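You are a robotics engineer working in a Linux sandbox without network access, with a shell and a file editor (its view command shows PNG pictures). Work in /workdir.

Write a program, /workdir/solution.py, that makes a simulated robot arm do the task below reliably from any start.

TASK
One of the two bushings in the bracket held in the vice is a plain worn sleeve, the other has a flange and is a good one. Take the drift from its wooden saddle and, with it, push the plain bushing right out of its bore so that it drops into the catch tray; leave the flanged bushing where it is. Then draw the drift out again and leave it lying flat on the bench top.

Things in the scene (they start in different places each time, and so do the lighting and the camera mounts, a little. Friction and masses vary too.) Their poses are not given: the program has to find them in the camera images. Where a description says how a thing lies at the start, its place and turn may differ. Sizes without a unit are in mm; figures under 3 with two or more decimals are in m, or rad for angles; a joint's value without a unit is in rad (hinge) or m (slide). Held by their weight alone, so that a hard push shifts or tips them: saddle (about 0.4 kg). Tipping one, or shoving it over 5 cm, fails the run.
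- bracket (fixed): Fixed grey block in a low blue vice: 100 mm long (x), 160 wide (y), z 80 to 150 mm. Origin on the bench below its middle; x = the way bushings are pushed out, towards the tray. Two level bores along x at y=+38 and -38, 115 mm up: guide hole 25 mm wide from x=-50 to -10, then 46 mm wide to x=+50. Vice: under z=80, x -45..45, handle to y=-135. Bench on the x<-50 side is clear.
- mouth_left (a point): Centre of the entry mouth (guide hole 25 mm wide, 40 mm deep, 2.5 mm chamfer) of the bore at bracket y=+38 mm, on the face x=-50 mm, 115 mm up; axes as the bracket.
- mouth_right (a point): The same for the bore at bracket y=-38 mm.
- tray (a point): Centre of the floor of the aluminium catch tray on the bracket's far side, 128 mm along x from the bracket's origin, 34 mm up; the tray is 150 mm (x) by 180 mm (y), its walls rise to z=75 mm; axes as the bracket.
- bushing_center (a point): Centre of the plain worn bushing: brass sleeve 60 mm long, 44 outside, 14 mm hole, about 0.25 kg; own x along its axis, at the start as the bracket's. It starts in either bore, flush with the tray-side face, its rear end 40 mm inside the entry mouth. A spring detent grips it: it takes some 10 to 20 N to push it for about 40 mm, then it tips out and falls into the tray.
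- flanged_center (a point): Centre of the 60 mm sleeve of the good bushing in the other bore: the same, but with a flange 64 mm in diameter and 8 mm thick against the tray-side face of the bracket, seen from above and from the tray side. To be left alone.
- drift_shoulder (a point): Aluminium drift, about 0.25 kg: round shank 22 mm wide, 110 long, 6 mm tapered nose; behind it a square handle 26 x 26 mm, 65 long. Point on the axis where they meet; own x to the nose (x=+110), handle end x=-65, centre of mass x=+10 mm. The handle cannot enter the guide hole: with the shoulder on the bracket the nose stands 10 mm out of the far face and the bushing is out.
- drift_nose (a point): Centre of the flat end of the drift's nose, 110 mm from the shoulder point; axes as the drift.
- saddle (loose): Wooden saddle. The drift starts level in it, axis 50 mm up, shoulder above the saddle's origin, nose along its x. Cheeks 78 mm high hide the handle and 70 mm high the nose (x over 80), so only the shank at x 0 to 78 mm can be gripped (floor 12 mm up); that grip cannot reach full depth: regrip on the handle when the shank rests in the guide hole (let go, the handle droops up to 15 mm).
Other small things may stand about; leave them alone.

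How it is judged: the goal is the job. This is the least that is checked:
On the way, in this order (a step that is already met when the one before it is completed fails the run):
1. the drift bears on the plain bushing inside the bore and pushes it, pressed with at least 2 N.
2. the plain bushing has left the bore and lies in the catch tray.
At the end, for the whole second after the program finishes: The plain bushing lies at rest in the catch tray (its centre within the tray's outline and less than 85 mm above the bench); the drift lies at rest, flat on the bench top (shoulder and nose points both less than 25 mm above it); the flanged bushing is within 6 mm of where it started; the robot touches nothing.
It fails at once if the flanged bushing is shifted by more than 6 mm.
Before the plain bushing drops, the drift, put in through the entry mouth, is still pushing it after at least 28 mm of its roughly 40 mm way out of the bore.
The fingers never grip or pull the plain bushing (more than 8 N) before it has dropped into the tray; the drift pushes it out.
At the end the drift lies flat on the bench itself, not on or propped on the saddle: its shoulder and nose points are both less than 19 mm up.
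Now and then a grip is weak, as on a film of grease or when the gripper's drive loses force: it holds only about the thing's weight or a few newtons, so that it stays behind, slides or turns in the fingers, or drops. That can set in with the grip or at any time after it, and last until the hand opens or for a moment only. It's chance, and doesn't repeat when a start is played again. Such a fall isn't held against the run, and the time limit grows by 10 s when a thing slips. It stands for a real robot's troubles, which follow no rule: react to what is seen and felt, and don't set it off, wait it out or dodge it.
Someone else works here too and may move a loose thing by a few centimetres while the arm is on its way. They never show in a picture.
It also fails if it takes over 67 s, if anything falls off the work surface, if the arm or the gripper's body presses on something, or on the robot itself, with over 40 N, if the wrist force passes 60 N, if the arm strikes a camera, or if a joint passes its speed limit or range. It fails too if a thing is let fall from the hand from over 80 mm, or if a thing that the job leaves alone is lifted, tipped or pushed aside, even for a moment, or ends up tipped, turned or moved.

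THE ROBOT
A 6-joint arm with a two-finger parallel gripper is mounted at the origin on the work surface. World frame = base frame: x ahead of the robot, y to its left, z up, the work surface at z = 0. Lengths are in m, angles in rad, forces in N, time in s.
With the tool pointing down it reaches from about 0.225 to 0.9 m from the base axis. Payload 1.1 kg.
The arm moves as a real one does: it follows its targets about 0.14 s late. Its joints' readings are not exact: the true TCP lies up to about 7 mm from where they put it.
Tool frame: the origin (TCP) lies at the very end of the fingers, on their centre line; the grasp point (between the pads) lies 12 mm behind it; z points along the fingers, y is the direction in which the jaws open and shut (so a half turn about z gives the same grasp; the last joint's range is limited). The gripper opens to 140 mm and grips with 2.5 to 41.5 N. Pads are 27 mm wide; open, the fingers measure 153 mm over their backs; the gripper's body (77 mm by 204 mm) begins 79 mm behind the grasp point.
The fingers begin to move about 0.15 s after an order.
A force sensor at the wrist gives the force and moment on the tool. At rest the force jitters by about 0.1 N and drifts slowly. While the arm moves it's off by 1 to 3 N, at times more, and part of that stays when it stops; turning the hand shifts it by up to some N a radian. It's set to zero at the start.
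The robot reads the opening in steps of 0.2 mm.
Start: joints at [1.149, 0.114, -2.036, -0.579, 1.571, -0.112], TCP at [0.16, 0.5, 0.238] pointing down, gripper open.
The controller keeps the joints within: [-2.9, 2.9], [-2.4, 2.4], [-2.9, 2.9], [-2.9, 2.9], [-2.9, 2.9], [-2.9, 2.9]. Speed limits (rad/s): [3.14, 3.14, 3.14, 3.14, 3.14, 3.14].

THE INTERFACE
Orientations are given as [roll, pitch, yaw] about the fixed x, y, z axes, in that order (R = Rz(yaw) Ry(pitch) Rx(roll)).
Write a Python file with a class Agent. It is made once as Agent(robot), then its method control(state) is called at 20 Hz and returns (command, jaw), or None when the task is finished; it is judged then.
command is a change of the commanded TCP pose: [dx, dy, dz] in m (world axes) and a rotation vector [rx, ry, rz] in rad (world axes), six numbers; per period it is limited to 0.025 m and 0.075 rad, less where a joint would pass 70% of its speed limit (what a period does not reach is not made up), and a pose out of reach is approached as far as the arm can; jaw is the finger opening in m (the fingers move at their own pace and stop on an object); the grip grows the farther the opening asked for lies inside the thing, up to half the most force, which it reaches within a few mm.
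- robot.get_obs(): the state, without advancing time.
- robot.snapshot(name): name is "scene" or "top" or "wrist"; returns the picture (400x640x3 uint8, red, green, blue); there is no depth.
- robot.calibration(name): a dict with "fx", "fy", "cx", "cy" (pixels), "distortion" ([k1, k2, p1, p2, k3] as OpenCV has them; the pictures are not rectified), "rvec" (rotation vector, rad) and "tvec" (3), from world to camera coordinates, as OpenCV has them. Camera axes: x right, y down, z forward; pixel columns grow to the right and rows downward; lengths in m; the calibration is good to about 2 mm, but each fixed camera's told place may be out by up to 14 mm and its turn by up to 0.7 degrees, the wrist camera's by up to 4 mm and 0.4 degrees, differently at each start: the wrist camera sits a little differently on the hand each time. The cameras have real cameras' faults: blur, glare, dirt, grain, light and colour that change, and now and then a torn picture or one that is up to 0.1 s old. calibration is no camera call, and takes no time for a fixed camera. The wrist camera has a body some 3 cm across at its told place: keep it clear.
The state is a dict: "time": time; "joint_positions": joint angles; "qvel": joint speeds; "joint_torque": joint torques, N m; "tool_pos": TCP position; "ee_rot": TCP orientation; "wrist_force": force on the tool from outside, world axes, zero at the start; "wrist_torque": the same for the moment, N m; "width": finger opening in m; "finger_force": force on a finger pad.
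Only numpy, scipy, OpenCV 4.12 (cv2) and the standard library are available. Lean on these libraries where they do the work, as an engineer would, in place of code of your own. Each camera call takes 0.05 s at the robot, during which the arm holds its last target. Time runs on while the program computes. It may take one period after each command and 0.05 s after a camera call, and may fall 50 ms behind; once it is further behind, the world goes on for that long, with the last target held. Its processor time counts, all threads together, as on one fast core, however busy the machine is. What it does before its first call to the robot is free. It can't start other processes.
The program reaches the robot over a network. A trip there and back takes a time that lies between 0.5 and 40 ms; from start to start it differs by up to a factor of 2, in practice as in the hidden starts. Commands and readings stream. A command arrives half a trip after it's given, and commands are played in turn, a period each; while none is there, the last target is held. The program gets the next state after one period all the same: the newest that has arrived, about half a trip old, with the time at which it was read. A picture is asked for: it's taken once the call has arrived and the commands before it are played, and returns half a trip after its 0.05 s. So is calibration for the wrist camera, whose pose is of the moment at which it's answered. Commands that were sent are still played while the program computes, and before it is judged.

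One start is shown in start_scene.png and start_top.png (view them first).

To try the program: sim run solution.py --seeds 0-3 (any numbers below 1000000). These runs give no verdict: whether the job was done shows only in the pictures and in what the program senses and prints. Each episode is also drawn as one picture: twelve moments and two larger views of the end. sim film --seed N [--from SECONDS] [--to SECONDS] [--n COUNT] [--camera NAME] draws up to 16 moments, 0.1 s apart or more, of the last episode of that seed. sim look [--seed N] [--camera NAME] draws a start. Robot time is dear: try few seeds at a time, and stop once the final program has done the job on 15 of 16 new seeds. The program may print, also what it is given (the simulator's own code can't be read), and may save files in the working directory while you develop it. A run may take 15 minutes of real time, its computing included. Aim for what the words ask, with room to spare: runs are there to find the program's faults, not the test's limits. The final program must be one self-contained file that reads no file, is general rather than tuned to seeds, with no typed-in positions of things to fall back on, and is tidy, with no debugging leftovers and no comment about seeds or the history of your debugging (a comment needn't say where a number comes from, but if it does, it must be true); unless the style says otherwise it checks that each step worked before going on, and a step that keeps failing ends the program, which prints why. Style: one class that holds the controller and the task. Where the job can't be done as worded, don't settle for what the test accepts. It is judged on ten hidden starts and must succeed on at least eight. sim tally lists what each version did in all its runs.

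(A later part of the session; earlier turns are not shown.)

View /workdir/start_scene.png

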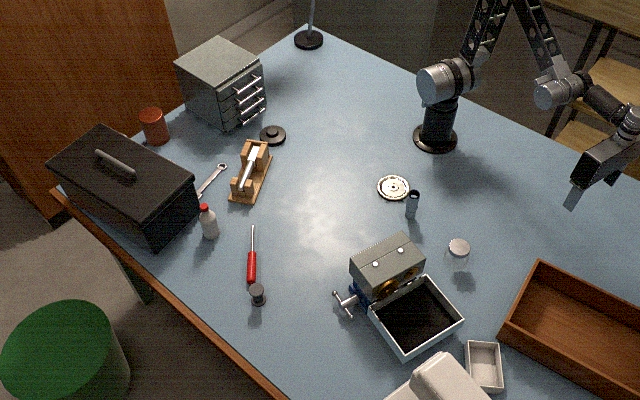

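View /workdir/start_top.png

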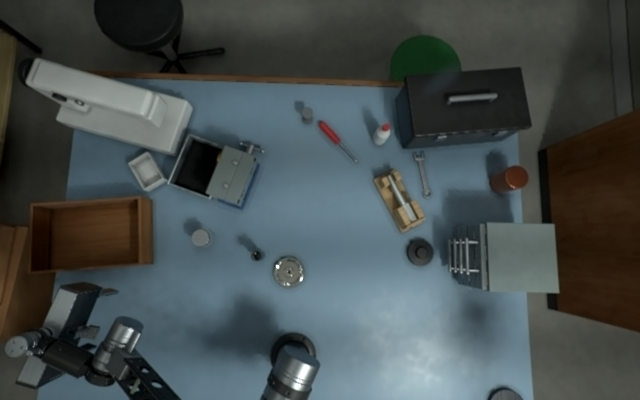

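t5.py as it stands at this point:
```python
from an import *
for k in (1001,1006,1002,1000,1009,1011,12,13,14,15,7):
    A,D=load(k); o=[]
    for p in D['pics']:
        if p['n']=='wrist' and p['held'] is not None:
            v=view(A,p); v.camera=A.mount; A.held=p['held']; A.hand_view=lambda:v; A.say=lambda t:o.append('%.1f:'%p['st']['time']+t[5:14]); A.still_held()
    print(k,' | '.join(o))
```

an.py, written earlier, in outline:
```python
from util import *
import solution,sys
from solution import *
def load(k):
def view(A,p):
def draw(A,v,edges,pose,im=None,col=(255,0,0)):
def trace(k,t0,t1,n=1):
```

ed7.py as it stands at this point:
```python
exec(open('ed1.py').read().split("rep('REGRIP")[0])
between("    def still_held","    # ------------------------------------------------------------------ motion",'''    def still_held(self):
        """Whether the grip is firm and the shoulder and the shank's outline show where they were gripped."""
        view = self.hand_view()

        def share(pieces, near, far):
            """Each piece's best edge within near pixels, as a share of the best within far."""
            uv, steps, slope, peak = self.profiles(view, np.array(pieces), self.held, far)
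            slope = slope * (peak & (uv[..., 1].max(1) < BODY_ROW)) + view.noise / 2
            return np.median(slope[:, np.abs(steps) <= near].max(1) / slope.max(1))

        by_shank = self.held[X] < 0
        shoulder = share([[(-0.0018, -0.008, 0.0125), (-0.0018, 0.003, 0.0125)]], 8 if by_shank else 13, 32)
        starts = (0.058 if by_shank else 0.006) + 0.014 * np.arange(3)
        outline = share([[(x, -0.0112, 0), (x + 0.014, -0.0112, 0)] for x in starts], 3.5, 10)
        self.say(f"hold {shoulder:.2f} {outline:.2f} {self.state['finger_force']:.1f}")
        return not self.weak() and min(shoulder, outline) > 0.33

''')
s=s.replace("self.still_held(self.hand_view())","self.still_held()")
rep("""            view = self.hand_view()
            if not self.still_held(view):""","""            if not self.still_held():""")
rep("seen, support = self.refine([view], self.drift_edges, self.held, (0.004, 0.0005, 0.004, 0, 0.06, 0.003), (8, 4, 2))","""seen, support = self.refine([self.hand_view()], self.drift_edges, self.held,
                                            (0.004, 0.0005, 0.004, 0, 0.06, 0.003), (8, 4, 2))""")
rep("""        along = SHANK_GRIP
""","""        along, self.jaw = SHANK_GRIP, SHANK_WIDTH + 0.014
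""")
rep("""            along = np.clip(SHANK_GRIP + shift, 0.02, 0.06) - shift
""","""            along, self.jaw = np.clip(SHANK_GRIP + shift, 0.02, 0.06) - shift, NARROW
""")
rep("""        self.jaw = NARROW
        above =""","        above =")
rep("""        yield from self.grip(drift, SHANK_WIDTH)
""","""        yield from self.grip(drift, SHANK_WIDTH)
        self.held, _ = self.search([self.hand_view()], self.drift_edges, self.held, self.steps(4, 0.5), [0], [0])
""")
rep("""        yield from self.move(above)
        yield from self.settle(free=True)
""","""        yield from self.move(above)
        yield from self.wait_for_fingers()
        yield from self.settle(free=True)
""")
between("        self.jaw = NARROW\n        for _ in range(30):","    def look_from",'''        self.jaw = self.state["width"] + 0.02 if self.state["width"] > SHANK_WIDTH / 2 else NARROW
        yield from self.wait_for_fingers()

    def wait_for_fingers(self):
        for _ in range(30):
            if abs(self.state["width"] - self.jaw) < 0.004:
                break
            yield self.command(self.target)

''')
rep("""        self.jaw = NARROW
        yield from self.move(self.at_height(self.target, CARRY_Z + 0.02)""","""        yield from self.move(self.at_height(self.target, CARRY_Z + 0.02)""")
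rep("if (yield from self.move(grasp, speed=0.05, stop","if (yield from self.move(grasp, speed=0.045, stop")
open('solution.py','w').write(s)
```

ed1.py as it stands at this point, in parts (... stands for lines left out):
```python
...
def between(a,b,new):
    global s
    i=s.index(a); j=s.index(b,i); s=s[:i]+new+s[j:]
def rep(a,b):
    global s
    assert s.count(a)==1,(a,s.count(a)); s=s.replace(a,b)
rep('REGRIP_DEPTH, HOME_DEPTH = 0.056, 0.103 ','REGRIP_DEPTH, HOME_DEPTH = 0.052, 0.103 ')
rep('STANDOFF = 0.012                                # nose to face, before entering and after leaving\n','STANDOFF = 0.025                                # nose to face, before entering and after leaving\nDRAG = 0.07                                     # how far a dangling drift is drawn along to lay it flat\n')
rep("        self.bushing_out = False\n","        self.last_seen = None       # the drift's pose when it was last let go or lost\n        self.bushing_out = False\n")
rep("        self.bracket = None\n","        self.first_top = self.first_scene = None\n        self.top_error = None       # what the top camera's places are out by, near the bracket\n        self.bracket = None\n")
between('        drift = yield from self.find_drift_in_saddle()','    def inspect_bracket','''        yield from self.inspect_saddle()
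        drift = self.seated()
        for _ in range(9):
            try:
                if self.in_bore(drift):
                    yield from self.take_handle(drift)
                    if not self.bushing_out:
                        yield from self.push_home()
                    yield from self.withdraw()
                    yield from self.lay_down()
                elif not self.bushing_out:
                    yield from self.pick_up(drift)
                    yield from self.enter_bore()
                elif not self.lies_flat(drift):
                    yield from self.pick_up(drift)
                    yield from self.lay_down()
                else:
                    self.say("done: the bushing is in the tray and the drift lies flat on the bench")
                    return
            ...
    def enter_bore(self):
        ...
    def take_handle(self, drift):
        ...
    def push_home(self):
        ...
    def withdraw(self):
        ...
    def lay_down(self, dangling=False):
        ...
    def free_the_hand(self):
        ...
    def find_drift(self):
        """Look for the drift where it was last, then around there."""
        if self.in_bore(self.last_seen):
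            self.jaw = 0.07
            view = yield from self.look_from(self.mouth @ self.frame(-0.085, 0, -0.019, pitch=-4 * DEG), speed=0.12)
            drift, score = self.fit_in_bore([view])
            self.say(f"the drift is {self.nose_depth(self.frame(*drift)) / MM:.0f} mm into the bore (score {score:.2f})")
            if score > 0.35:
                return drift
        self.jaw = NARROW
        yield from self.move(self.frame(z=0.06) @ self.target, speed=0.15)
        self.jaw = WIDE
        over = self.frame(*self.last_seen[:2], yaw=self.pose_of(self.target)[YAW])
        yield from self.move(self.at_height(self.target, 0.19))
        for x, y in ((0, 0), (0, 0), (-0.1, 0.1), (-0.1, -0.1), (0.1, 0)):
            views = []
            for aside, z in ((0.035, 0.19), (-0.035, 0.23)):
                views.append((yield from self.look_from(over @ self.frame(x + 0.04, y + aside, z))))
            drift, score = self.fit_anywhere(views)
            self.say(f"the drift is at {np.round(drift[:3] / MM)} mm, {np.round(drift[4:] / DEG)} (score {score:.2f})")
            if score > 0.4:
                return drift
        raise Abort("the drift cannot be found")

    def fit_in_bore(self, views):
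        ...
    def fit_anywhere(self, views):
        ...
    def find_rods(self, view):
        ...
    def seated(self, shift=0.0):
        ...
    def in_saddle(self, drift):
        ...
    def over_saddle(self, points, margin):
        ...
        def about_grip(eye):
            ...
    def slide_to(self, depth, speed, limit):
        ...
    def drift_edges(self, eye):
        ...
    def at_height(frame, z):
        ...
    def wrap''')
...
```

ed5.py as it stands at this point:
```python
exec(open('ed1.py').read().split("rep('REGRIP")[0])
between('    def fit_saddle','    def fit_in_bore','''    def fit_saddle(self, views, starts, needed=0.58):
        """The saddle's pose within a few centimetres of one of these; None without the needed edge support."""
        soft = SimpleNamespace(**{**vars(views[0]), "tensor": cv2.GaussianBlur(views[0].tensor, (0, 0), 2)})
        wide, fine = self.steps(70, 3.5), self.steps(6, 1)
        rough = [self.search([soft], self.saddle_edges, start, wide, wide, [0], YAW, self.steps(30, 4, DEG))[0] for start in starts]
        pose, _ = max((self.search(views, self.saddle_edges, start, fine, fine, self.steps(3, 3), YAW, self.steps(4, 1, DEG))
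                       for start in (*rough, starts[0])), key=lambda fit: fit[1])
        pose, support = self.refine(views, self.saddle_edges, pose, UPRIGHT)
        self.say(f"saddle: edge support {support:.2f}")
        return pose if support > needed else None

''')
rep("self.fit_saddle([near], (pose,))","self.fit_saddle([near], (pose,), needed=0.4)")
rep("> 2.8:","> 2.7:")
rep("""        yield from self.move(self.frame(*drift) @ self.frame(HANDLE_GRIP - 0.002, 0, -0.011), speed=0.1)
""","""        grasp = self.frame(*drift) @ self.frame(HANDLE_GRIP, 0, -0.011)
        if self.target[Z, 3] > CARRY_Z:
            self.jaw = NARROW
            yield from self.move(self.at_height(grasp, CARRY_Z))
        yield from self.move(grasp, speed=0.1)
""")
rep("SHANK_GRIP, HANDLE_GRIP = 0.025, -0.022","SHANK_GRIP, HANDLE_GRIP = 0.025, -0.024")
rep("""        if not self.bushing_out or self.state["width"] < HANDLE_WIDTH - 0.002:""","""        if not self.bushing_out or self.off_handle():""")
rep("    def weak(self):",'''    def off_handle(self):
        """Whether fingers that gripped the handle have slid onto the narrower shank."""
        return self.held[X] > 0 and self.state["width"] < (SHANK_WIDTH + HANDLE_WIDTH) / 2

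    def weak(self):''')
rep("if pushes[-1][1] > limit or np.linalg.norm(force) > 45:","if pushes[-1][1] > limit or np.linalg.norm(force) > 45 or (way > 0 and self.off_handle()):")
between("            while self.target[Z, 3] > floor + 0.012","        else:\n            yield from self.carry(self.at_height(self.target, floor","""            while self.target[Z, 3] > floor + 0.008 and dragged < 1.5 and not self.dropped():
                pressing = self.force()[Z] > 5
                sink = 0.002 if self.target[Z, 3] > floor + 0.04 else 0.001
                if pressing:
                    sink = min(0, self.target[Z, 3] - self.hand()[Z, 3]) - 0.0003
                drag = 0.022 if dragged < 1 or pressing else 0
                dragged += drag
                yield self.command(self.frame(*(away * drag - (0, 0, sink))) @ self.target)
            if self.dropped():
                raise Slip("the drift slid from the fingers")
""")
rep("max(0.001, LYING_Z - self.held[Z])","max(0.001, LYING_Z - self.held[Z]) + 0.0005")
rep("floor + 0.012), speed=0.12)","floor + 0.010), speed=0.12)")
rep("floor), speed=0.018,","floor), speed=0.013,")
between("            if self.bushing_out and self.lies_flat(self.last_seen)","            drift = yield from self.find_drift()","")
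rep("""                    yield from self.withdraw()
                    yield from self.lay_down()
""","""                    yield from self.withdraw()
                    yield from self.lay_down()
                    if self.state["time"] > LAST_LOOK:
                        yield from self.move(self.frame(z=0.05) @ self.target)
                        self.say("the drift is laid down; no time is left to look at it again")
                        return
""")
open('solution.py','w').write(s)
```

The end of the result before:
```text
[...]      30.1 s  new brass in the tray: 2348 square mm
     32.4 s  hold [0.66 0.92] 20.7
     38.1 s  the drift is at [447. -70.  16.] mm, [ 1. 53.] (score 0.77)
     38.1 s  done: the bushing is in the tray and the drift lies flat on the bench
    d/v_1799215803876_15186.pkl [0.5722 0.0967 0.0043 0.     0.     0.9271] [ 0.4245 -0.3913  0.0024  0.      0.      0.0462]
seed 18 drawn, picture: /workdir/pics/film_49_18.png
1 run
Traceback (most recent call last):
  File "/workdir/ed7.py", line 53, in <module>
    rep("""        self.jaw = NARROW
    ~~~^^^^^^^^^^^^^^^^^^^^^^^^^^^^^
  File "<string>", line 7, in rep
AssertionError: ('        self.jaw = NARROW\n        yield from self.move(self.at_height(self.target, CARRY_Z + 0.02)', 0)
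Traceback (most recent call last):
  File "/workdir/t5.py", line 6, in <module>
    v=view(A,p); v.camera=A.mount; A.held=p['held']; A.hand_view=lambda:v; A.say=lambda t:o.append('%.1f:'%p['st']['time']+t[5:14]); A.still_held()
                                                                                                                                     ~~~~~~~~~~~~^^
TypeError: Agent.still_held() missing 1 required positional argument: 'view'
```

```bash
cd /workdir; python3 - <<'E'
s=open('ed7.py').read()
i=s.index('rep("""        self.jaw = NARROW\n        yield from self.move(self.at_height(self.target, CARRY_Z + 0.02)'); j=s.index('rep("if (yield from self.move(grasp, speed=0.05')
s=s[:i]+'''rep("""                return drift
        self.jaw = NARROW
""","""                return drift
""")
rep("if self.over_saddle(self.last_seen[:3], 0.03) else None","if not self.bushing_out and self.over_saddle(self.last_seen[:3], 0.1) else None")
rep("/ max(seen, 8)","/ max(seen, len(weight) / 2)")
'''+s[j:]
open('ed7.py','w').write(s)
E
python3 ed7.py && python3 t5.py; python3 -c "
from an import *
A,D=load(17); I=[p['im'] for p in D['pics'] if 13<p['st']['time']<20]
A,D=load(18); I+=[p['im'] for p in D['pics'][:4]]
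grid(I[:3]+I[3:4]+I[5:7],2,'a.png')"
```

View /workdir/a.png

```text
1001 10.6:1.00 1.00 | 11.6:1.00 1.00 | 13.4:1.00 1.00 | 16.1:1.00 1.00 | 18.9:1.00 0.58 | 22.0:0.07 0.06 | 25.6:0.88 0.81 | 37.0:1.00 1.00 | 38.3:1.00 1.00 | 39.6:1.00 1.00 | 50.3:1.00 1.00
1006 10.1:0.02 0.28 | 18.2:1.00 1.00 | 19.2:1.00 1.00 | 21.2:1.00 1.00 | 23.9:1.00 1.00 | 26.8:1.00 0.61 | 29.9:0.10 0.70 | 33.5:0.13 0.80 | 45.3:1.00 1.00 | 46.6:1.00 1.00 | 47.9:1.00 1.00 | 58.6:1.00 1.00
1002 10.6:0.10 1.00 | 18.7:1.00 0.76 | 19.7:1.00 1.00 | 22.2:1.00 1.00 | 32.9:1.00 0.72
1000 10.6:1.00 1.00 | 11.7:1.00 1.00 | 13.8:1.00 1.00 | 24.5:1.00 1.00
1009 19.5:1.00 1.00 | 20.3:1.00 1.00 | 21.3:1.00 1.00 | 23.2:1.00 1.00 | 26.4:1.00 1.00
1011 19.0:1.00 1.00 | 19.8:1.00 0.87 | 20.9:1.00 1.00 | 23.2:1.00 0.80 | 26.4:1.00 0.81
12 10.4:0.96 1.00 | 25.1:1.00 1.00 | 27.8:1.00 1.00 | 37.8:1.00 1.00
13 10.6:1.00 0.94 | 19.4:1.00 1.00 | 21.9:0.51 1.00 | 32.0:1.00 1.00
14 11.0:1.00 1.00 | 20.1:1.00 0.93 | 22.6:1.00 0.89 | 32.6:1.00 0.89
15 10.7:1.00 1.00 | 14.0:1.00 1.00 | 24.2:1.00 0.88
7 10.3:1.00 1.00 | 13.5:0.78 0.82 | 25.7:1.00 1.00 | 27.9:1.00 1.00 | 42.8:1.00 1.00
```

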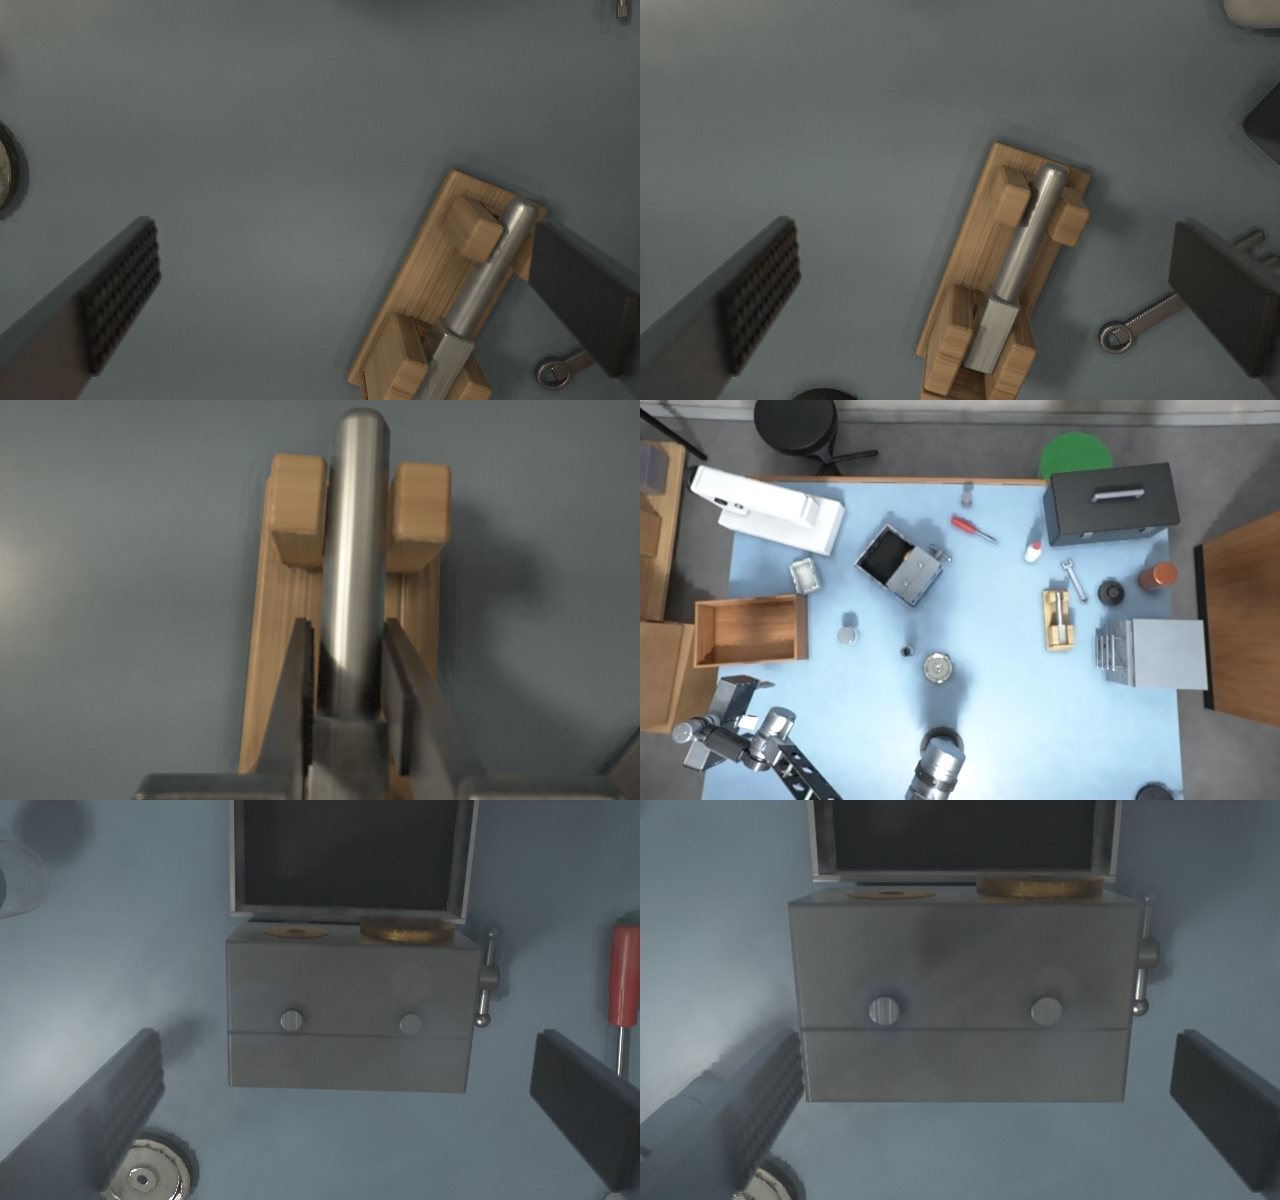

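```bash
cd /workdir; cat > ed8.py <<'E'
exec(open('ed1.py').read().split("rep('REGRIP")[0])
between("        over = self.frame(*self.last_seen[:2]","    def fit_saddle",'''        last = self.frame(*self.last_seen[:2], yaw=self.pose_of(self.target)[YAW])
        over, needed = last, 0.6
        for x, y in ((-0.1, 0.1), (-0.1, -0.1), (0.1, 0), (0, 0.15), (0, 0)):
            views = []
            for aside, z in ((0.035, 0.21), (-0.035, 0.23)):
                views.append((yield from self.look_from(over @ self.frame(0.04, aside, z))))
            drift, score = self.fit_anywhere(views)
            if score > needed:
                self.say(f"the drift is at {np.round(drift[:3] / MM)} mm (score {score:.2f})")
                return drift
            if score > 0.35 and needed > 0.5:
                over, needed = self.frame(*drift[:2], yaw=self.pose_of(last)[YAW]), 0.45
            else:
                over, needed = last @ self.frame(x, y), 0.6
        raise Abort("the drift cannot be found")

''')
rep("max(left, right) > 2 * min(left, right) + 0.05","max(left, right) > 1.5 * min(left, right) + 0.02")
rep('''        self.say(f"hold {shoulder:.2f} {outline:.2f} {self.state['finger_force']:.1f}")\n''','')
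rep('''        self.say(f"saddle: edge support {support:.2f}")\n''','')
rep('''        self.say(f"new brass in the tray: {area} square mm")\n''','')
rep("""        area = np.sum(after - np.maximum(before, np.median(after)) > 0.15) * 4
        return area > 500""","""        square_mm = np.sum(after - np.maximum(before, np.median(after)) > 0.15) * 4
        return square_mm > 500""")
rep('''                    self.say("done: the bushing is in the tray and the drift lies flat on the bench")
''','''                    seen = "is in the tray" if self.bushing_in_tray() else "is out but cannot be seen in the tray"
                    self.say(f"done: the bushing {seen}, and the drift lies flat on the bench")
''')
open('solution.py','w').write(s)
E
python3 ed8.py; sed -n 1,520p solution.py
```

```text
"""Drive the plain bushing out of the bracket with the drift, then lay the drift on the bench.

The top camera gives rough places. The wrist camera, calibrated on the fingers, measures the
bracket, the saddle and the drift by fitting their edges. The drift is taken by the shank, entered
under force control, let go in the guide hole, taken by the handle, pushed home, drawn out and laid
down. When it slips it is looked for again and the job goes on from where it lies.

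A pose is (x, y, z, roll, pitch, yaw) in m and rad; edge models are in mm. The hand frame is the tool
frame turned half a turn about x, so that a hand pointing down has no roll and no pitch.
"""
from types import SimpleNamespace

import cv2
import numpy as np
from scipy.optimize import least_squares
from scipy.spatial.transform import Rotation

MM = 1e-3
DEG = np.pi / 180
PERIOD = 0.05
X, Y, Z, ROLL, PITCH, YAW = range(6)

FACE_X, BORE_Y, BORE_Z = -0.050, 0.038, 0.115   # entry mouths, in the bracket's frame
GUIDE_MIDDLE = 0.021                            # depth about which the drift rocks in the guide hole
SHANK_LENGTH, HANDLE_LENGTH = 0.110, 0.065
SHANK_WIDTH, HANDLE_WIDTH = 0.022, 0.026
SEAT_Z, LYING_Z = 0.050, 0.013                  # the drift's axis in the saddle and on the bench

SHANK_GRIP, HANDLE_GRIP = 0.025, -0.024         # where the fingers go, along the drift
REGRIP_DEPTH, HOME_DEPTH = 0.052, 0.103         # how far the nose goes in with each grip
STANDOFF = 0.025                                # nose to face, before entering and after leaving
DRAG = 0.07                                     # how far a dangling drift is drawn along to lay it flat
CARRY_Z = 0.16                                  # fingertip height at which the drift clears the bracket
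WIDE, NARROW, SHUT = 0.140, 0.054, 0.0
FIRM_GRIP = 17.0                                # N on a pad; a sound grip gives about 21
LAST_LOOK = 61.0                                # s after which a final look would overrun the time allowed
UPRIGHT = (0.01, 0.01, 0.01, 0, 0, 0.05)        # leeway in fitting a thing that stands on the bench
BODY_ROW = 380                                  # below this row the wrist camera may see the gripper's body


class Abort(Exception):
    """A step keeps failing."""


class Slip(Exception):
    """The drift is no longer held as it was."""


class Agent:
    def __init__(self, robot):
        self.robot = robot
        self.state = None
        self.target = None          # commanded hand frame
        self.jaw = WIDE
        self.force_zero = np.zeros(3)
        self.mount = None           # wrist camera in the hand frame
        self.lens = None
        self.first_top = self.first_scene = None
        self.top_error = None       # what the top camera's places are out by, near the bracket
        self.bracket = None
        self.saddle = None
        self.mouth = None           # frame of the plain bushing's entry mouth
        self.held = None            # the drift's pose in the hand frame
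        self.last_seen = None       # the drift's pose when it was last let go or lost
        self.regrip_depth = REGRIP_DEPTH    # grows, as each entry may push the bushing on
        self.bushing_out = False
        self.task = self.run()

    def control(self, state):
        self.state = state
        try:
            return next(self.task, None)
        except Abort as why:
            self.say(f"giving up: {why}")
            return None

    def say(self, text):
        print(f"{self.state['time']:5.1f} s  {text}")

    # ------------------------------------------------------------------ the task

    def run(self):
        self.target = self.hand()
        self.calibrate_wrist_camera()
        self.survey()
        yield from self.inspect_bracket()
        yield from self.inspect_saddle()
        drift = self.seated()
        for _ in range(9):
            try:
                if self.in_bore(drift):
                    yield from self.take_handle(drift)
                    if not self.bushing_out:
                        yield from self.push_home()
                    yield from self.withdraw()
                    yield from self.lay_down()
                    if self.state["time"] > LAST_LOOK:
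                        yield from self.move(self.frame(z=0.05) @ self.target)
                        self.say("the drift is laid down; no time is left to look at it again")
                        return
                elif not self.bushing_out:
                    yield from self.pick_up(drift)
                    yield from self.enter_bore()
                elif not self.lies_flat(drift):
                    yield from self.pick_up(drift)
                    yield from self.lay_down()
                else:
                    seen = "is in the tray" if self.bushing_in_tray() else "is out but cannot be seen in the tray"
                    self.say(f"done: the bushing {seen}, and the drift lies flat on the bench")
                    return
            except Slip as why:
                self.say(f"trouble: {why}")
                yield from self.free_the_hand()
            drift = yield from self.find_drift()
        raise Abort("the drift keeps slipping")

    def inspect_bracket(self):
        """Measure the bracket from above, with the hand turned as it will be for the push."""
        rough = self.bracket.copy()
        for _ in range(3):
            far = yield from self.look_from(self.frame(*self.bracket) @ self.frame(0.03, 0, 0.28))
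            pose, _ = self.search([far], self.bracket_edges, self.bracket,
                                  self.steps(30, 2), self.steps(30, 2), self.steps(5, 5), YAW, self.steps(6, 1.5, DEG))
            pose, _ = self.refine([far], self.bracket_edges, pose, UPRIGHT)
            near = yield from self.look_from(self.frame(*pose) @ self.frame(-0.005, -0.007, 0.2))
            pose, support = self.refine([far, near], self.bracket_edges, pose, UPRIGHT)
            left, right = (np.mean([self.flange_brass(v, pose, s) for v in (far, near)]) for s in (1, -1))
            self.say(f"bracket: edge support {support:.2f}, flange left {left:.2f}, right {right:.2f}")
            if support > 0.6 and max(left, right) > 1.5 * min(left, right) + 0.02:
                self.bracket = pose
                self.top_error = pose[:2] - rough[:2]
                self.mouth = self.frame(*pose) @ self.frame(FACE_X, -BORE_Y if left > right else BORE_Y, BORE_Z)
                return
        raise Abort("the bracket or its flanged bushing cannot be made out")

    def inspect_saddle(self):
        """Close in on the saddle until two looks running agree, since it may be moved meanwhile."""
        for _ in range(4):
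            self.jaw = WIDE
            far = yield from self.look_from(self.frame(*self.saddle) @ self.frame(0.06, 0, 0.21))
            turned = self.pose_of(self.frame(*self.saddle) @ self.frame(0.05, yaw=np.pi))
            pose = self.fit_saddle([far], (self.saddle, turned))
            if pose is None:
                self.say("the saddle is not where it was seen")
                self.saddle = self.rough_saddle(self.photo("top"))
                continue
            self.saddle, self.jaw = pose, 0.08
            near = yield from self.look_from(self.frame(*pose) @ self.frame(SHANK_GRIP, 0, 0.11))
            again = self.fit_saddle([near], (pose,), needed=0.4)
            if again is not None and np.linalg.norm(again[:2] - pose[:2]) < 0.004:
                self.saddle, _ = self.refine([far, near], self.saddle_edges, again, UPRIGHT)
                return
            self.say("the saddle has been moved")
            self.saddle = pose if again is None else again
            yield from self.move(self.at_height(self.target, 0.18))
        raise Abort("the saddle cannot be made out")

    def pick_up(self, drift):
        """Take the drift by the shank, see that it comes up, and lift it clear of everything."""
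        along, self.jaw = SHANK_GRIP, SHANK_WIDTH + 0.014
        if self.in_saddle(drift):
            shift = self.apply(np.linalg.inv(self.frame(*self.saddle)), drift[:3])[X]
            along, self.jaw = np.clip(SHANK_GRIP + shift, 0.02, 0.06) - shift, NARROW
        grasp = self.frame(*drift) @ self.frame(along, 0, -0.009)
        if abs(self.wrap(drift[YAW] - np.arctan2(grasp[Y, 3], grasp[X, 3]))) > 2.7:
            raise Abort("the drift points where the wrist cannot turn")
        above = self.frame(z=0.05) @ grasp
        if np.linalg.norm(above[:2, 3] - self.target[:2, 3]) > 0.03:
            yield from self.move(self.at_height(above, CARRY_Z))
        yield from self.move(above)
        yield from self.wait_for_fingers()
        yield from self.settle(free=True)
        self.last_seen = drift
        if (yield from self.move(grasp, speed=0.045, stop=lambda: self.force()[Z] > 5)):
            raise Slip("the fingers met something on the way down")
        yield from self.settle()
        yield from self.grip(drift, SHANK_WIDTH)
        self.held, _ = self.search([self.hand_view()], self.drift_edges, self.held, self.steps(4, 0.5), [0], [0])
        yield from self.carry(self.frame(z=0.012) @ grasp, speed=0.05)
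        yield from self.settle()
        if not self.still_held():
            yield from self.move(grasp, speed=0.04, stop=lambda: self.force()[Z] > 8)
            yield from self.release()
            raise Slip("the drift did not come up with the hand")
        yield from self.carry(self.frame(*grasp[:2, 3], CARRY_Z, yaw=drift[YAW]))

    def enter_bore(self):
        """Put the nose through the mouth until it is felt on the bushing; leave the drift resting there."""
        yield from self.carry(self.at_height(self.hand_for(-STANDOFF), CARRY_Z))
        yield from self.carry(self.hand_for(-STANDOFF))
        for attempt, (aside, rise) in enumerate(np.array([(0, 0), (0, -4), (0, 4), (4, 0), (-4, 0)]) * MM):
            yield from self.settle(free=True)
            if not self.still_held():
                raise Slip("the drift has shifted in the fingers")
            if attempt == 1:
                seen, support = self.refine([self.hand_view()], self.drift_edges, self.held,
                                            (0.004, 0.0005, 0.004, 0, 0.06, 0.003), (8, 4, 2))
                lifted = seen[Z] - self.held[Z] - SHANK_LENGTH * (seen[PITCH] - self.held[PITCH])
                if support > 0.75 and lifted > 0.007:
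                    self.held, rise = seen, 0.0
            yield from self.carry(self.hand_for(-0.006, aside, rise), speed=0.06)
            pushes = []
            for depth, speed, limit in ((0.004, 0.015, 6), (0.034, 0.035, 18), (self.regrip_depth, 0.025, 35)):
                pushes += yield from self.slide_to(depth, speed, limit)
                if self.depth(self.target) < depth - 0.001:
                    break
            if depth == self.regrip_depth:
                break
            self.say(f"the nose is blocked at a depth of {self.depth() / MM:.0f} mm")
            yield from self.slide_to(-0.012, 0.06, 45)
        else:
            raise Slip("the drift will not enter the guide hole")
        free = np.median([force for at, force in pushes if 0.015 < at < 0.034])
        pressing = np.median([force for _, force in pushes[-4:]])
        self.say(f"entered: {free:.1f} N in the guide hole, {pressing:.1f} N on the bushing")
        self.regrip_depth = min(self.regrip_depth + 0.006, REGRIP_DEPTH + 0.012)
        if pressing < free + 1.5:
            yield from self.slide_to(-STANDOFF, 0.07, 45)
            raise Slip("the nose was not felt on the bushing")
        yield from self.slide_to(self.depth() + 0.002, 0.03, 45)
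        yield from self.settle()
        yield from self.release()

    def take_handle(self, drift):
        """Grip the handle of the drift resting in the guide hole and raise it level."""
        grasp = self.frame(*drift) @ self.frame(HANDLE_GRIP, 0, -0.011)
        if self.target[Z, 3] > CARRY_Z:
            self.jaw = NARROW
            yield from self.move(self.at_height(grasp, CARRY_Z))
        yield from self.move(grasp, speed=0.1)
        yield from self.settle(free=True)
        yield from self.grip(drift, HANDLE_WIDTH)
        yield from self.move(self.hand_for(self.depth()), speed=0.03)
        yield from self.settle()
        self.tare()

    def push_home(self):
        depth = self.depth()
        pushes = yield from self.slide_to(max(depth, HOME_DEPTH), 0.035, 38)
        yield from self.wait(0.4)
        self.say(f"pushed from {depth / MM:.0f} to {self.depth() / MM:.0f} mm with up to {max(f for _, f in pushes):.0f} N")
        self.bushing_out = self.bushing_in_tray() or depth > HOME_DEPTH - 0.006
        if not self.bushing_out or self.off_handle():
            yield from self.release()
            raise Slip("the push fell short" if not self.bushing_out else "the fingers slid off the handle")

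    def withdraw(self):
        yield from self.slide_to(min(self.depth(), 0.045), 0.08, 25)
        if self.weak() or self.depth(self.target) > 0.046:
            yield from self.settle()
            yield from self.release()
            raise Slip("the grip is too weak to draw the drift out, or it binds")
        yield from self.slide_to(-STANDOFF, 0.08, 25)
        yield from self.settle()
        if not self.still_held() or self.depth() > -0.01:
            yield from self.slide_to(-STANDOFF - 0.035, 0.07, 25)
            raise Slip("the drift has shifted in the fingers")

    def lay_down(self, dangling=False):
        """Carry the drift to a free patch of bench, lower it and let go.

        A dangling drift meets the bench with its heavy end first, so the hand moves away from that end as it sinks.
        """
        spot = self.free_spot(DRAG if dangling else 0) @ self.frame(-self.held[X])
        floor = self.bench_z(spot[:3, 3]) + max(0.001, LYING_Z - self.held[Z]) + 0.0005
        away = np.sign(-self.held[X]) * spot[:3, 0] * DRAG * dangling
        if self.held[X] < 0:
            spot[:3, 3] -= away
        if not dangling:
            spot = spot @ self.frame(pitch=-self.held[PITCH])
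        yield from self.carry(self.at_height(spot, self.target[Z, 3]))
        yield from self.settle(free=True)
        if dangling:
            dragged = 0.0
            while self.target[Z, 3] > floor + 0.008 and dragged < 1.5 and not self.dropped():
                pressing = self.force()[Z] > 5
                sink = 0.002 if self.target[Z, 3] > floor + 0.04 else 0.001
                if pressing:
                    sink = min(0, self.target[Z, 3] - self.hand()[Z, 3]) - 0.0003
                drag = 0.022 if dragged < 1 or pressing else 0
                dragged += drag
                yield self.command(self.frame(*(away * drag - (0, 0, sink))) @ self.target)
            if self.dropped():
                raise Slip("the drift slid from the fingers")
        else:
            yield from self.carry(self.at_height(self.target, floor + 0.010), speed=0.12)
        yield from self.move(self.at_height(self.target, floor), speed=0.013, stop=lambda: self.force()[Z] > 4)
        yield from self.wait(0.2)
        if self.hand()[Z, 3] > floor + 0.04:
            raise Abort("something is in the way of laying the drift down")
        yield from self.release()

    def free_the_hand(self):
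        """After trouble: put down whatever is still in the fingers, and open them."""
        if self.held is not None and not self.dropped():
            try:
                yield from self.lay_down(dangling=True)
            except Slip as why:
                self.say(f"trouble: {why}")
        if self.held is not None:
            yield from self.release()

    def find_drift(self):
        """Look for the drift where it was last, then around there."""
        if self.in_bore(self.last_seen):
            self.jaw = 0.07
            view = yield from self.look_from(self.mouth @ self.frame(-0.085, 0, -0.019, pitch=-4 * DEG), speed=0.12)
            drift, score = self.fit_in_bore([view])
            self.say(f"the drift is {self.nose_depth(self.frame(*drift)) / MM:.0f} mm into the bore (score {score:.2f})")
            if score > 0.35:
                return drift
        last = self.frame(*self.last_seen[:2], yaw=self.pose_of(self.target)[YAW])
        over, needed = last, 0.6
        for x, y in ((-0.1, 0.1), (-0.1, -0.1), (0.1, 0), (0, 0.15), (0, 0)):
            views = []
            for aside, z in ((0.035, 0.21), (-0.035, 0.23)):
                views.append((yield from self.look_from(over @ self.frame(0.04, aside, z))))
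            drift, score = self.fit_anywhere(views)
            if score > needed:
                self.say(f"the drift is at {np.round(drift[:3] / MM)} mm (score {score:.2f})")
                return drift
            if score > 0.35 and needed > 0.5:
                over, needed = self.frame(*drift[:2], yaw=self.pose_of(last)[YAW]), 0.45
            else:
                over, needed = last @ self.frame(x, y), 0.6
        raise Abort("the drift cannot be found")

    def fit_saddle(self, views, starts, needed=0.58):
        """The saddle's pose within a few centimetres of one of these; None without the needed edge support."""
        soft = SimpleNamespace(**{**vars(views[0]), "tensor": cv2.GaussianBlur(views[0].tensor, (0, 0), 2)})
        wide, fine = self.steps(70, 3.5), self.steps(6, 1)
        rough = [self.search([soft], self.saddle_edges, start, wide, wide, [0], YAW, self.steps(30, 4, DEG))[0] for start in starts]
        pose, _ = max((self.search(views, self.saddle_edges, start, fine, fine, self.steps(3, 3), YAW, self.steps(4, 1, DEG))
                       for start in (*rough, starts[0])), key=lambda fit: fit[1])
        pose, _ = self.search(views, self.saddle_edges, pose, self.steps(45, 1), self.steps(1, 1), self.steps(6, 2))
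        pose, support = self.refine(views, self.saddle_edges, pose, UPRIGHT)
        return pose if support > needed else None

    def fit_in_bore(self, views):
        for view in views:
            self.hide_bracket(view)
        drift, score = self.search(views, self.drift_edges, self.resting(0.07), self.steps(41, 0.5), self.steps(3, 0.5), self.steps(3, 1.5))
        return self.resting(self.nose_depth(self.frame(*drift))), score

    def fit_anywhere(self, views):
        """The best fit of the drift in the bore, in the saddle, flat on the bench or propped on something."""
        in_bore = self.fit_in_bore(views)
        found = []
        saddle = self.fit_saddle(views, (self.saddle,)) if not self.bushing_out and self.over_saddle(self.last_seen[:3], 0.1) else None
        if saddle is not None:
            self.saddle = saddle
            found.append(self.search(views, self.drift_edges, self.seated(), self.steps(25, 1) + 0.018, self.steps(1, 1), [0]))
        rods = self.find_rods(views[0])
        for rod in rods:
            found.append(self.search(views, self.drift_edges, rod, self.steps(30, 1.5), self.steps(3, 1), self.steps(3, 3), YAW, self.steps(2, 1, DEG)))
        if max(score for _, score in found + [in_bore]) < 0.6:
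            eye = views[0].camera[:3, 3]
            for rod in rods[:6]:
                for z in (0.035, 0.06, 0.085):
                    raised = np.r_[eye + (rod[:3] - eye) * (eye[Z] - z) / (eye[Z] - rod[Z]), rod[3:]]
                    found.append(self.search(views, self.drift_edges, raised, self.steps(27, 3), self.steps(3, 1.5), self.steps(12, 4), PITCH, self.steps(28, 7, DEG)))
        drift, score = max(found, key=lambda fit: fit[1])
        if in_bore[1] > score:
            return in_bore
        if self.in_saddle(drift):
            return self.seated(self.apply(np.linalg.inv(self.frame(*self.saddle)), drift[:3])[X]), score
        drift, _ = self.refine(views, self.drift_edges, drift, (0.005, 0.005, 0.005, 0, 0.05, 0.03), (3, 2))
        if self.lies_flat(drift):
            drift[[Z, PITCH]] = self.bench_z(drift) + LYING_Z - 0.0005, 1 * DEG
            drift, _ = self.refine(views, self.drift_edges, drift, (0.005, 0.005, 0, 0, 0, 0.03), (2,))
        return drift, score

    def find_rods(self, view):
        """Poses on the bench, both ways round, where the picture shows two long edges a drift's width apart."""
        cell, half = 0.0015, 150
        centre = view.camera[:3, 3] + view.camera[:3, 2] * view.camera[Z, 3]
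        centre[Z] = self.bench_z(centre) + LYING_Z
        u, v = np.meshgrid(*[np.arange(-half, half) * cell] * 2)
        uv = self.project(view, centre + np.stack([u, v, np.zeros_like(u)], -1))
        plan = np.dstack([self.sample(view.smooth, uv), self.sample(view.clear, uv, cv2.INTER_NEAREST)])
        found = []
        for degrees in np.arange(0, 180, 3.0):
            turned = cv2.warpAffine(plan, cv2.getRotationMatrix2D((half, half), degrees, 1), plan.shape[:2])
            slope = cv2.Sobel(cv2.blur(turned, (15, 1)), -1, 0, 1, scale=1 / 8)
            edge = cv2.sqrt(cv2.transform(slope * slope, np.float32([[1, 1, 1, 0]])))
            edge *= cv2.erode(turned[..., 3], np.ones((5, 17))) > 0.99
            edge = cv2.dilate(edge / (edge + 6 * view.noise), np.ones((3, 1)))
            score = cv2.blur(np.minimum(np.roll(edge, 8, 0), np.roll(edge, -8, 0)), (115, 1), borderType=cv2.BORDER_CONSTANT)
            for _ in range(3):
                _, best, _, (column, row) = cv2.minMaxLoc(score)
                score[max(0, row - 6):row + 7] = 0
                middle = self.frame(*centre, yaw=degrees * DEG) @ self.frame((column - half) * cell, (row - half) * cell)
                found.append((best, self.pose_of(middle)))
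        rods = []
        for _, pose in sorted(found, key=lambda rod: -rod[0]):
            offsets = (self.apply(np.linalg.inv(self.frame(*rod)), pose[:3]) for rod in rods)
            if all(abs(d[Y]) > 0.012 or abs(d[X]) > 0.06 for d in offsets):
                rods.append(pose)
            if len(rods) == 6:
                break
        to_shoulder = (HANDLE_LENGTH - SHANK_LENGTH) / 2
        return [self.pose_of(self.frame(*rod) @ self.frame(yaw=turn) @ self.frame(to_shoulder)) for rod in rods for turn in (0, np.pi)]

    # ------------------------------------------------------------------ the drift and the bore

    def nose_depth(self, drift_frame):
        return self.apply(np.linalg.inv(self.mouth) @ drift_frame, (SHANK_LENGTH, 0, 0))[X]

    def depth(self, hand=None):
        """How far the held drift's nose is inside the mouth."""
        return self.nose_depth((self.hand() if hand is None else hand) @ self.frame(*self.held))

    def hand_for(self, depth, aside=0.0, rise=0.0):
        """The hand frame that holds the drift on the bore's axis with its nose at this depth."""
        return self.mouth @ self.frame(depth - SHANK_LENGTH, aside, rise) @ np.linalg.inv(self.frame(*self.held))

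    def seated(self, shift=0.0):
        return self.pose_of(self.frame(*self.saddle) @ self.frame(shift, 0, SEAT_Z))

    def in_saddle(self, drift):
        ends = self.apply(np.linalg.inv(self.frame(*self.seated())) @ self.frame(*drift), [(0, 0, 0), (SHANK_LENGTH, 0, 0)])
        return np.abs(ends[:, 1:]).max() < 0.006 and -0.01 < ends[0, X] < 0.045 and ends[1, X] > 0.09

    def resting(self, depth):
        """Pose of the drift left in the guide hole, its handle drooping as far as the play allows."""
        return self.pose_of(self.mouth @ self.frame(GUIDE_MIDDLE, pitch=-4.2 * DEG)
                            @ self.frame(depth - GUIDE_MIDDLE - SHANK_LENGTH))

    def in_bore(self, drift):
        nose = self.apply(np.linalg.inv(self.mouth) @ self.frame(*drift), (SHANK_LENGTH, 0, 0))
        return nose[X] > 0.01 and np.hypot(nose[Y], nose[Z]) < 0.015

    def lies_flat(self, drift):
        axis = self.apply(self.frame(*drift), np.linspace((-HANDLE_LENGTH, 0, 0), (SHANK_LENGTH, 0, 0), 20))
        return axis[:, Z].max() < self.bench_z(drift) + LYING_Z + 0.008 and not self.over_saddle(axis, 0.004).any()

    def over_saddle(self, points, margin):
        local = self.apply(np.linalg.inv(self.frame(*self.saddle)), points)
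        return (np.abs(local[..., X] - 0.025) < 0.102 + margin) & (np.abs(local[..., Y]) < 0.043 + margin)

    def bench_z(self, pose):
        """Height of the bench in the arm's own readings, from the two things measured on it."""
        weights = [1 / (np.sum((p[:2] - pose[:2]) ** 2) + 1e-4) for p in (self.bracket, self.saddle)]
        return np.average([self.bracket[Z], self.saddle[Z]], weights=weights)

    def hand_view(self):
        view = self.photo("wrist")
        if self.dropped():
            raise Slip("the drift fell from the fingers")
        view.camera = self.mount
        return view

    def still_held(self):
        """Whether the grip is firm and the shoulder and the shank's outline show where they were gripped."""
        view = self.hand_view()

        def share(pieces, near, far):
            """Each piece's best edge within near pixels, as a share of the best within far."""
            uv, steps, slope, peak = self.profiles(view, np.array(pieces), self.held, far)
            slope = slope * (peak & (uv[..., 1].max(1) < BODY_ROW)) + view.noise / 2
            return np.median(slope[:, np.abs(steps) <= near].max(1) / slope.max(1))

        by_shank = self.held[X] < 0
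        shoulder = share([[(-0.0018, -0.008, 0.0125), (-0.0018, 0.003, 0.0125)]], 8 if by_shank else 13, 32)
        starts = (0.058 if by_shank else 0.006) + 0.014 * np.arange(3)
        outline = share([[(x, -0.0112, 0), (x + 0.014, -0.0112, 0)] for x in starts], 3.5, 10)
        return not self.weak() and min(shoulder, outline) > 0.33

    # ------------------------------------------------------------------ motion

    def hand(self):
        return self.frame(*self.state["tool_pos"], *self.state["ee_rot"]) @ self.frame(roll=np.pi)

    def tare(self):
        self.force_zero = np.array(self.state["wrist_force"])

    def force(self):
        return self.state["wrist_force"] - self.force_zero

    def command(self, target):
        shift = target[:3, 3] - self.target[:3, 3]
        turn = Rotation.from_matrix(target[:3, :3] @ self.target[:3, :3].T).as_rotvec()
        self.target = target.copy()
        return np.r_[shift, turn], self.jaw

    def wait(self, seconds):
        for _ in range(round(seconds / PERIOD)):
            yield self.command(self.target)

    def settle(self, free=False):
        """Wait until the arm stands still; out of contact, take its place and its force as the new zero."""
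        yield from self.wait(0.2)
        for _ in range(12):
            if np.abs(self.state["qvel"]).max() < 0.012:
                break
            yield self.command(self.target)
        if free:
            self.target = self.hand()
            self.tare()

    def move(self, goal, speed=0.3, stop=None):
        """Move smoothly in a straight line at this mean speed; returns True if stop() ended it."""
        start, end = self.pose_of(self.target), self.pose_of(goal)
        for pose in (start, end):
            bearing = np.arctan2(pose[Y], pose[X])
            pose[YAW] = bearing + self.wrap(pose[YAW] - bearing)
        way = end - start
        distance = np.linalg.norm(way[:3])
        seconds = max(distance / speed, np.abs(way[3:]).max() / 0.9, np.sqrt(6 * distance / 1.5))
        for u in np.linspace(0, 1, int(seconds / PERIOD) + 2)[1:]:
            yield self.command(self.frame(*(start + way * u * u * (3 - 2 * u))))
            if stop and stop():
                yield self.command(self.hand())
                return True
        return False

    def dropped(self):
        return self.state["width"] < SHANK_WIDTH - 0.005

    def off_handle(self):
```

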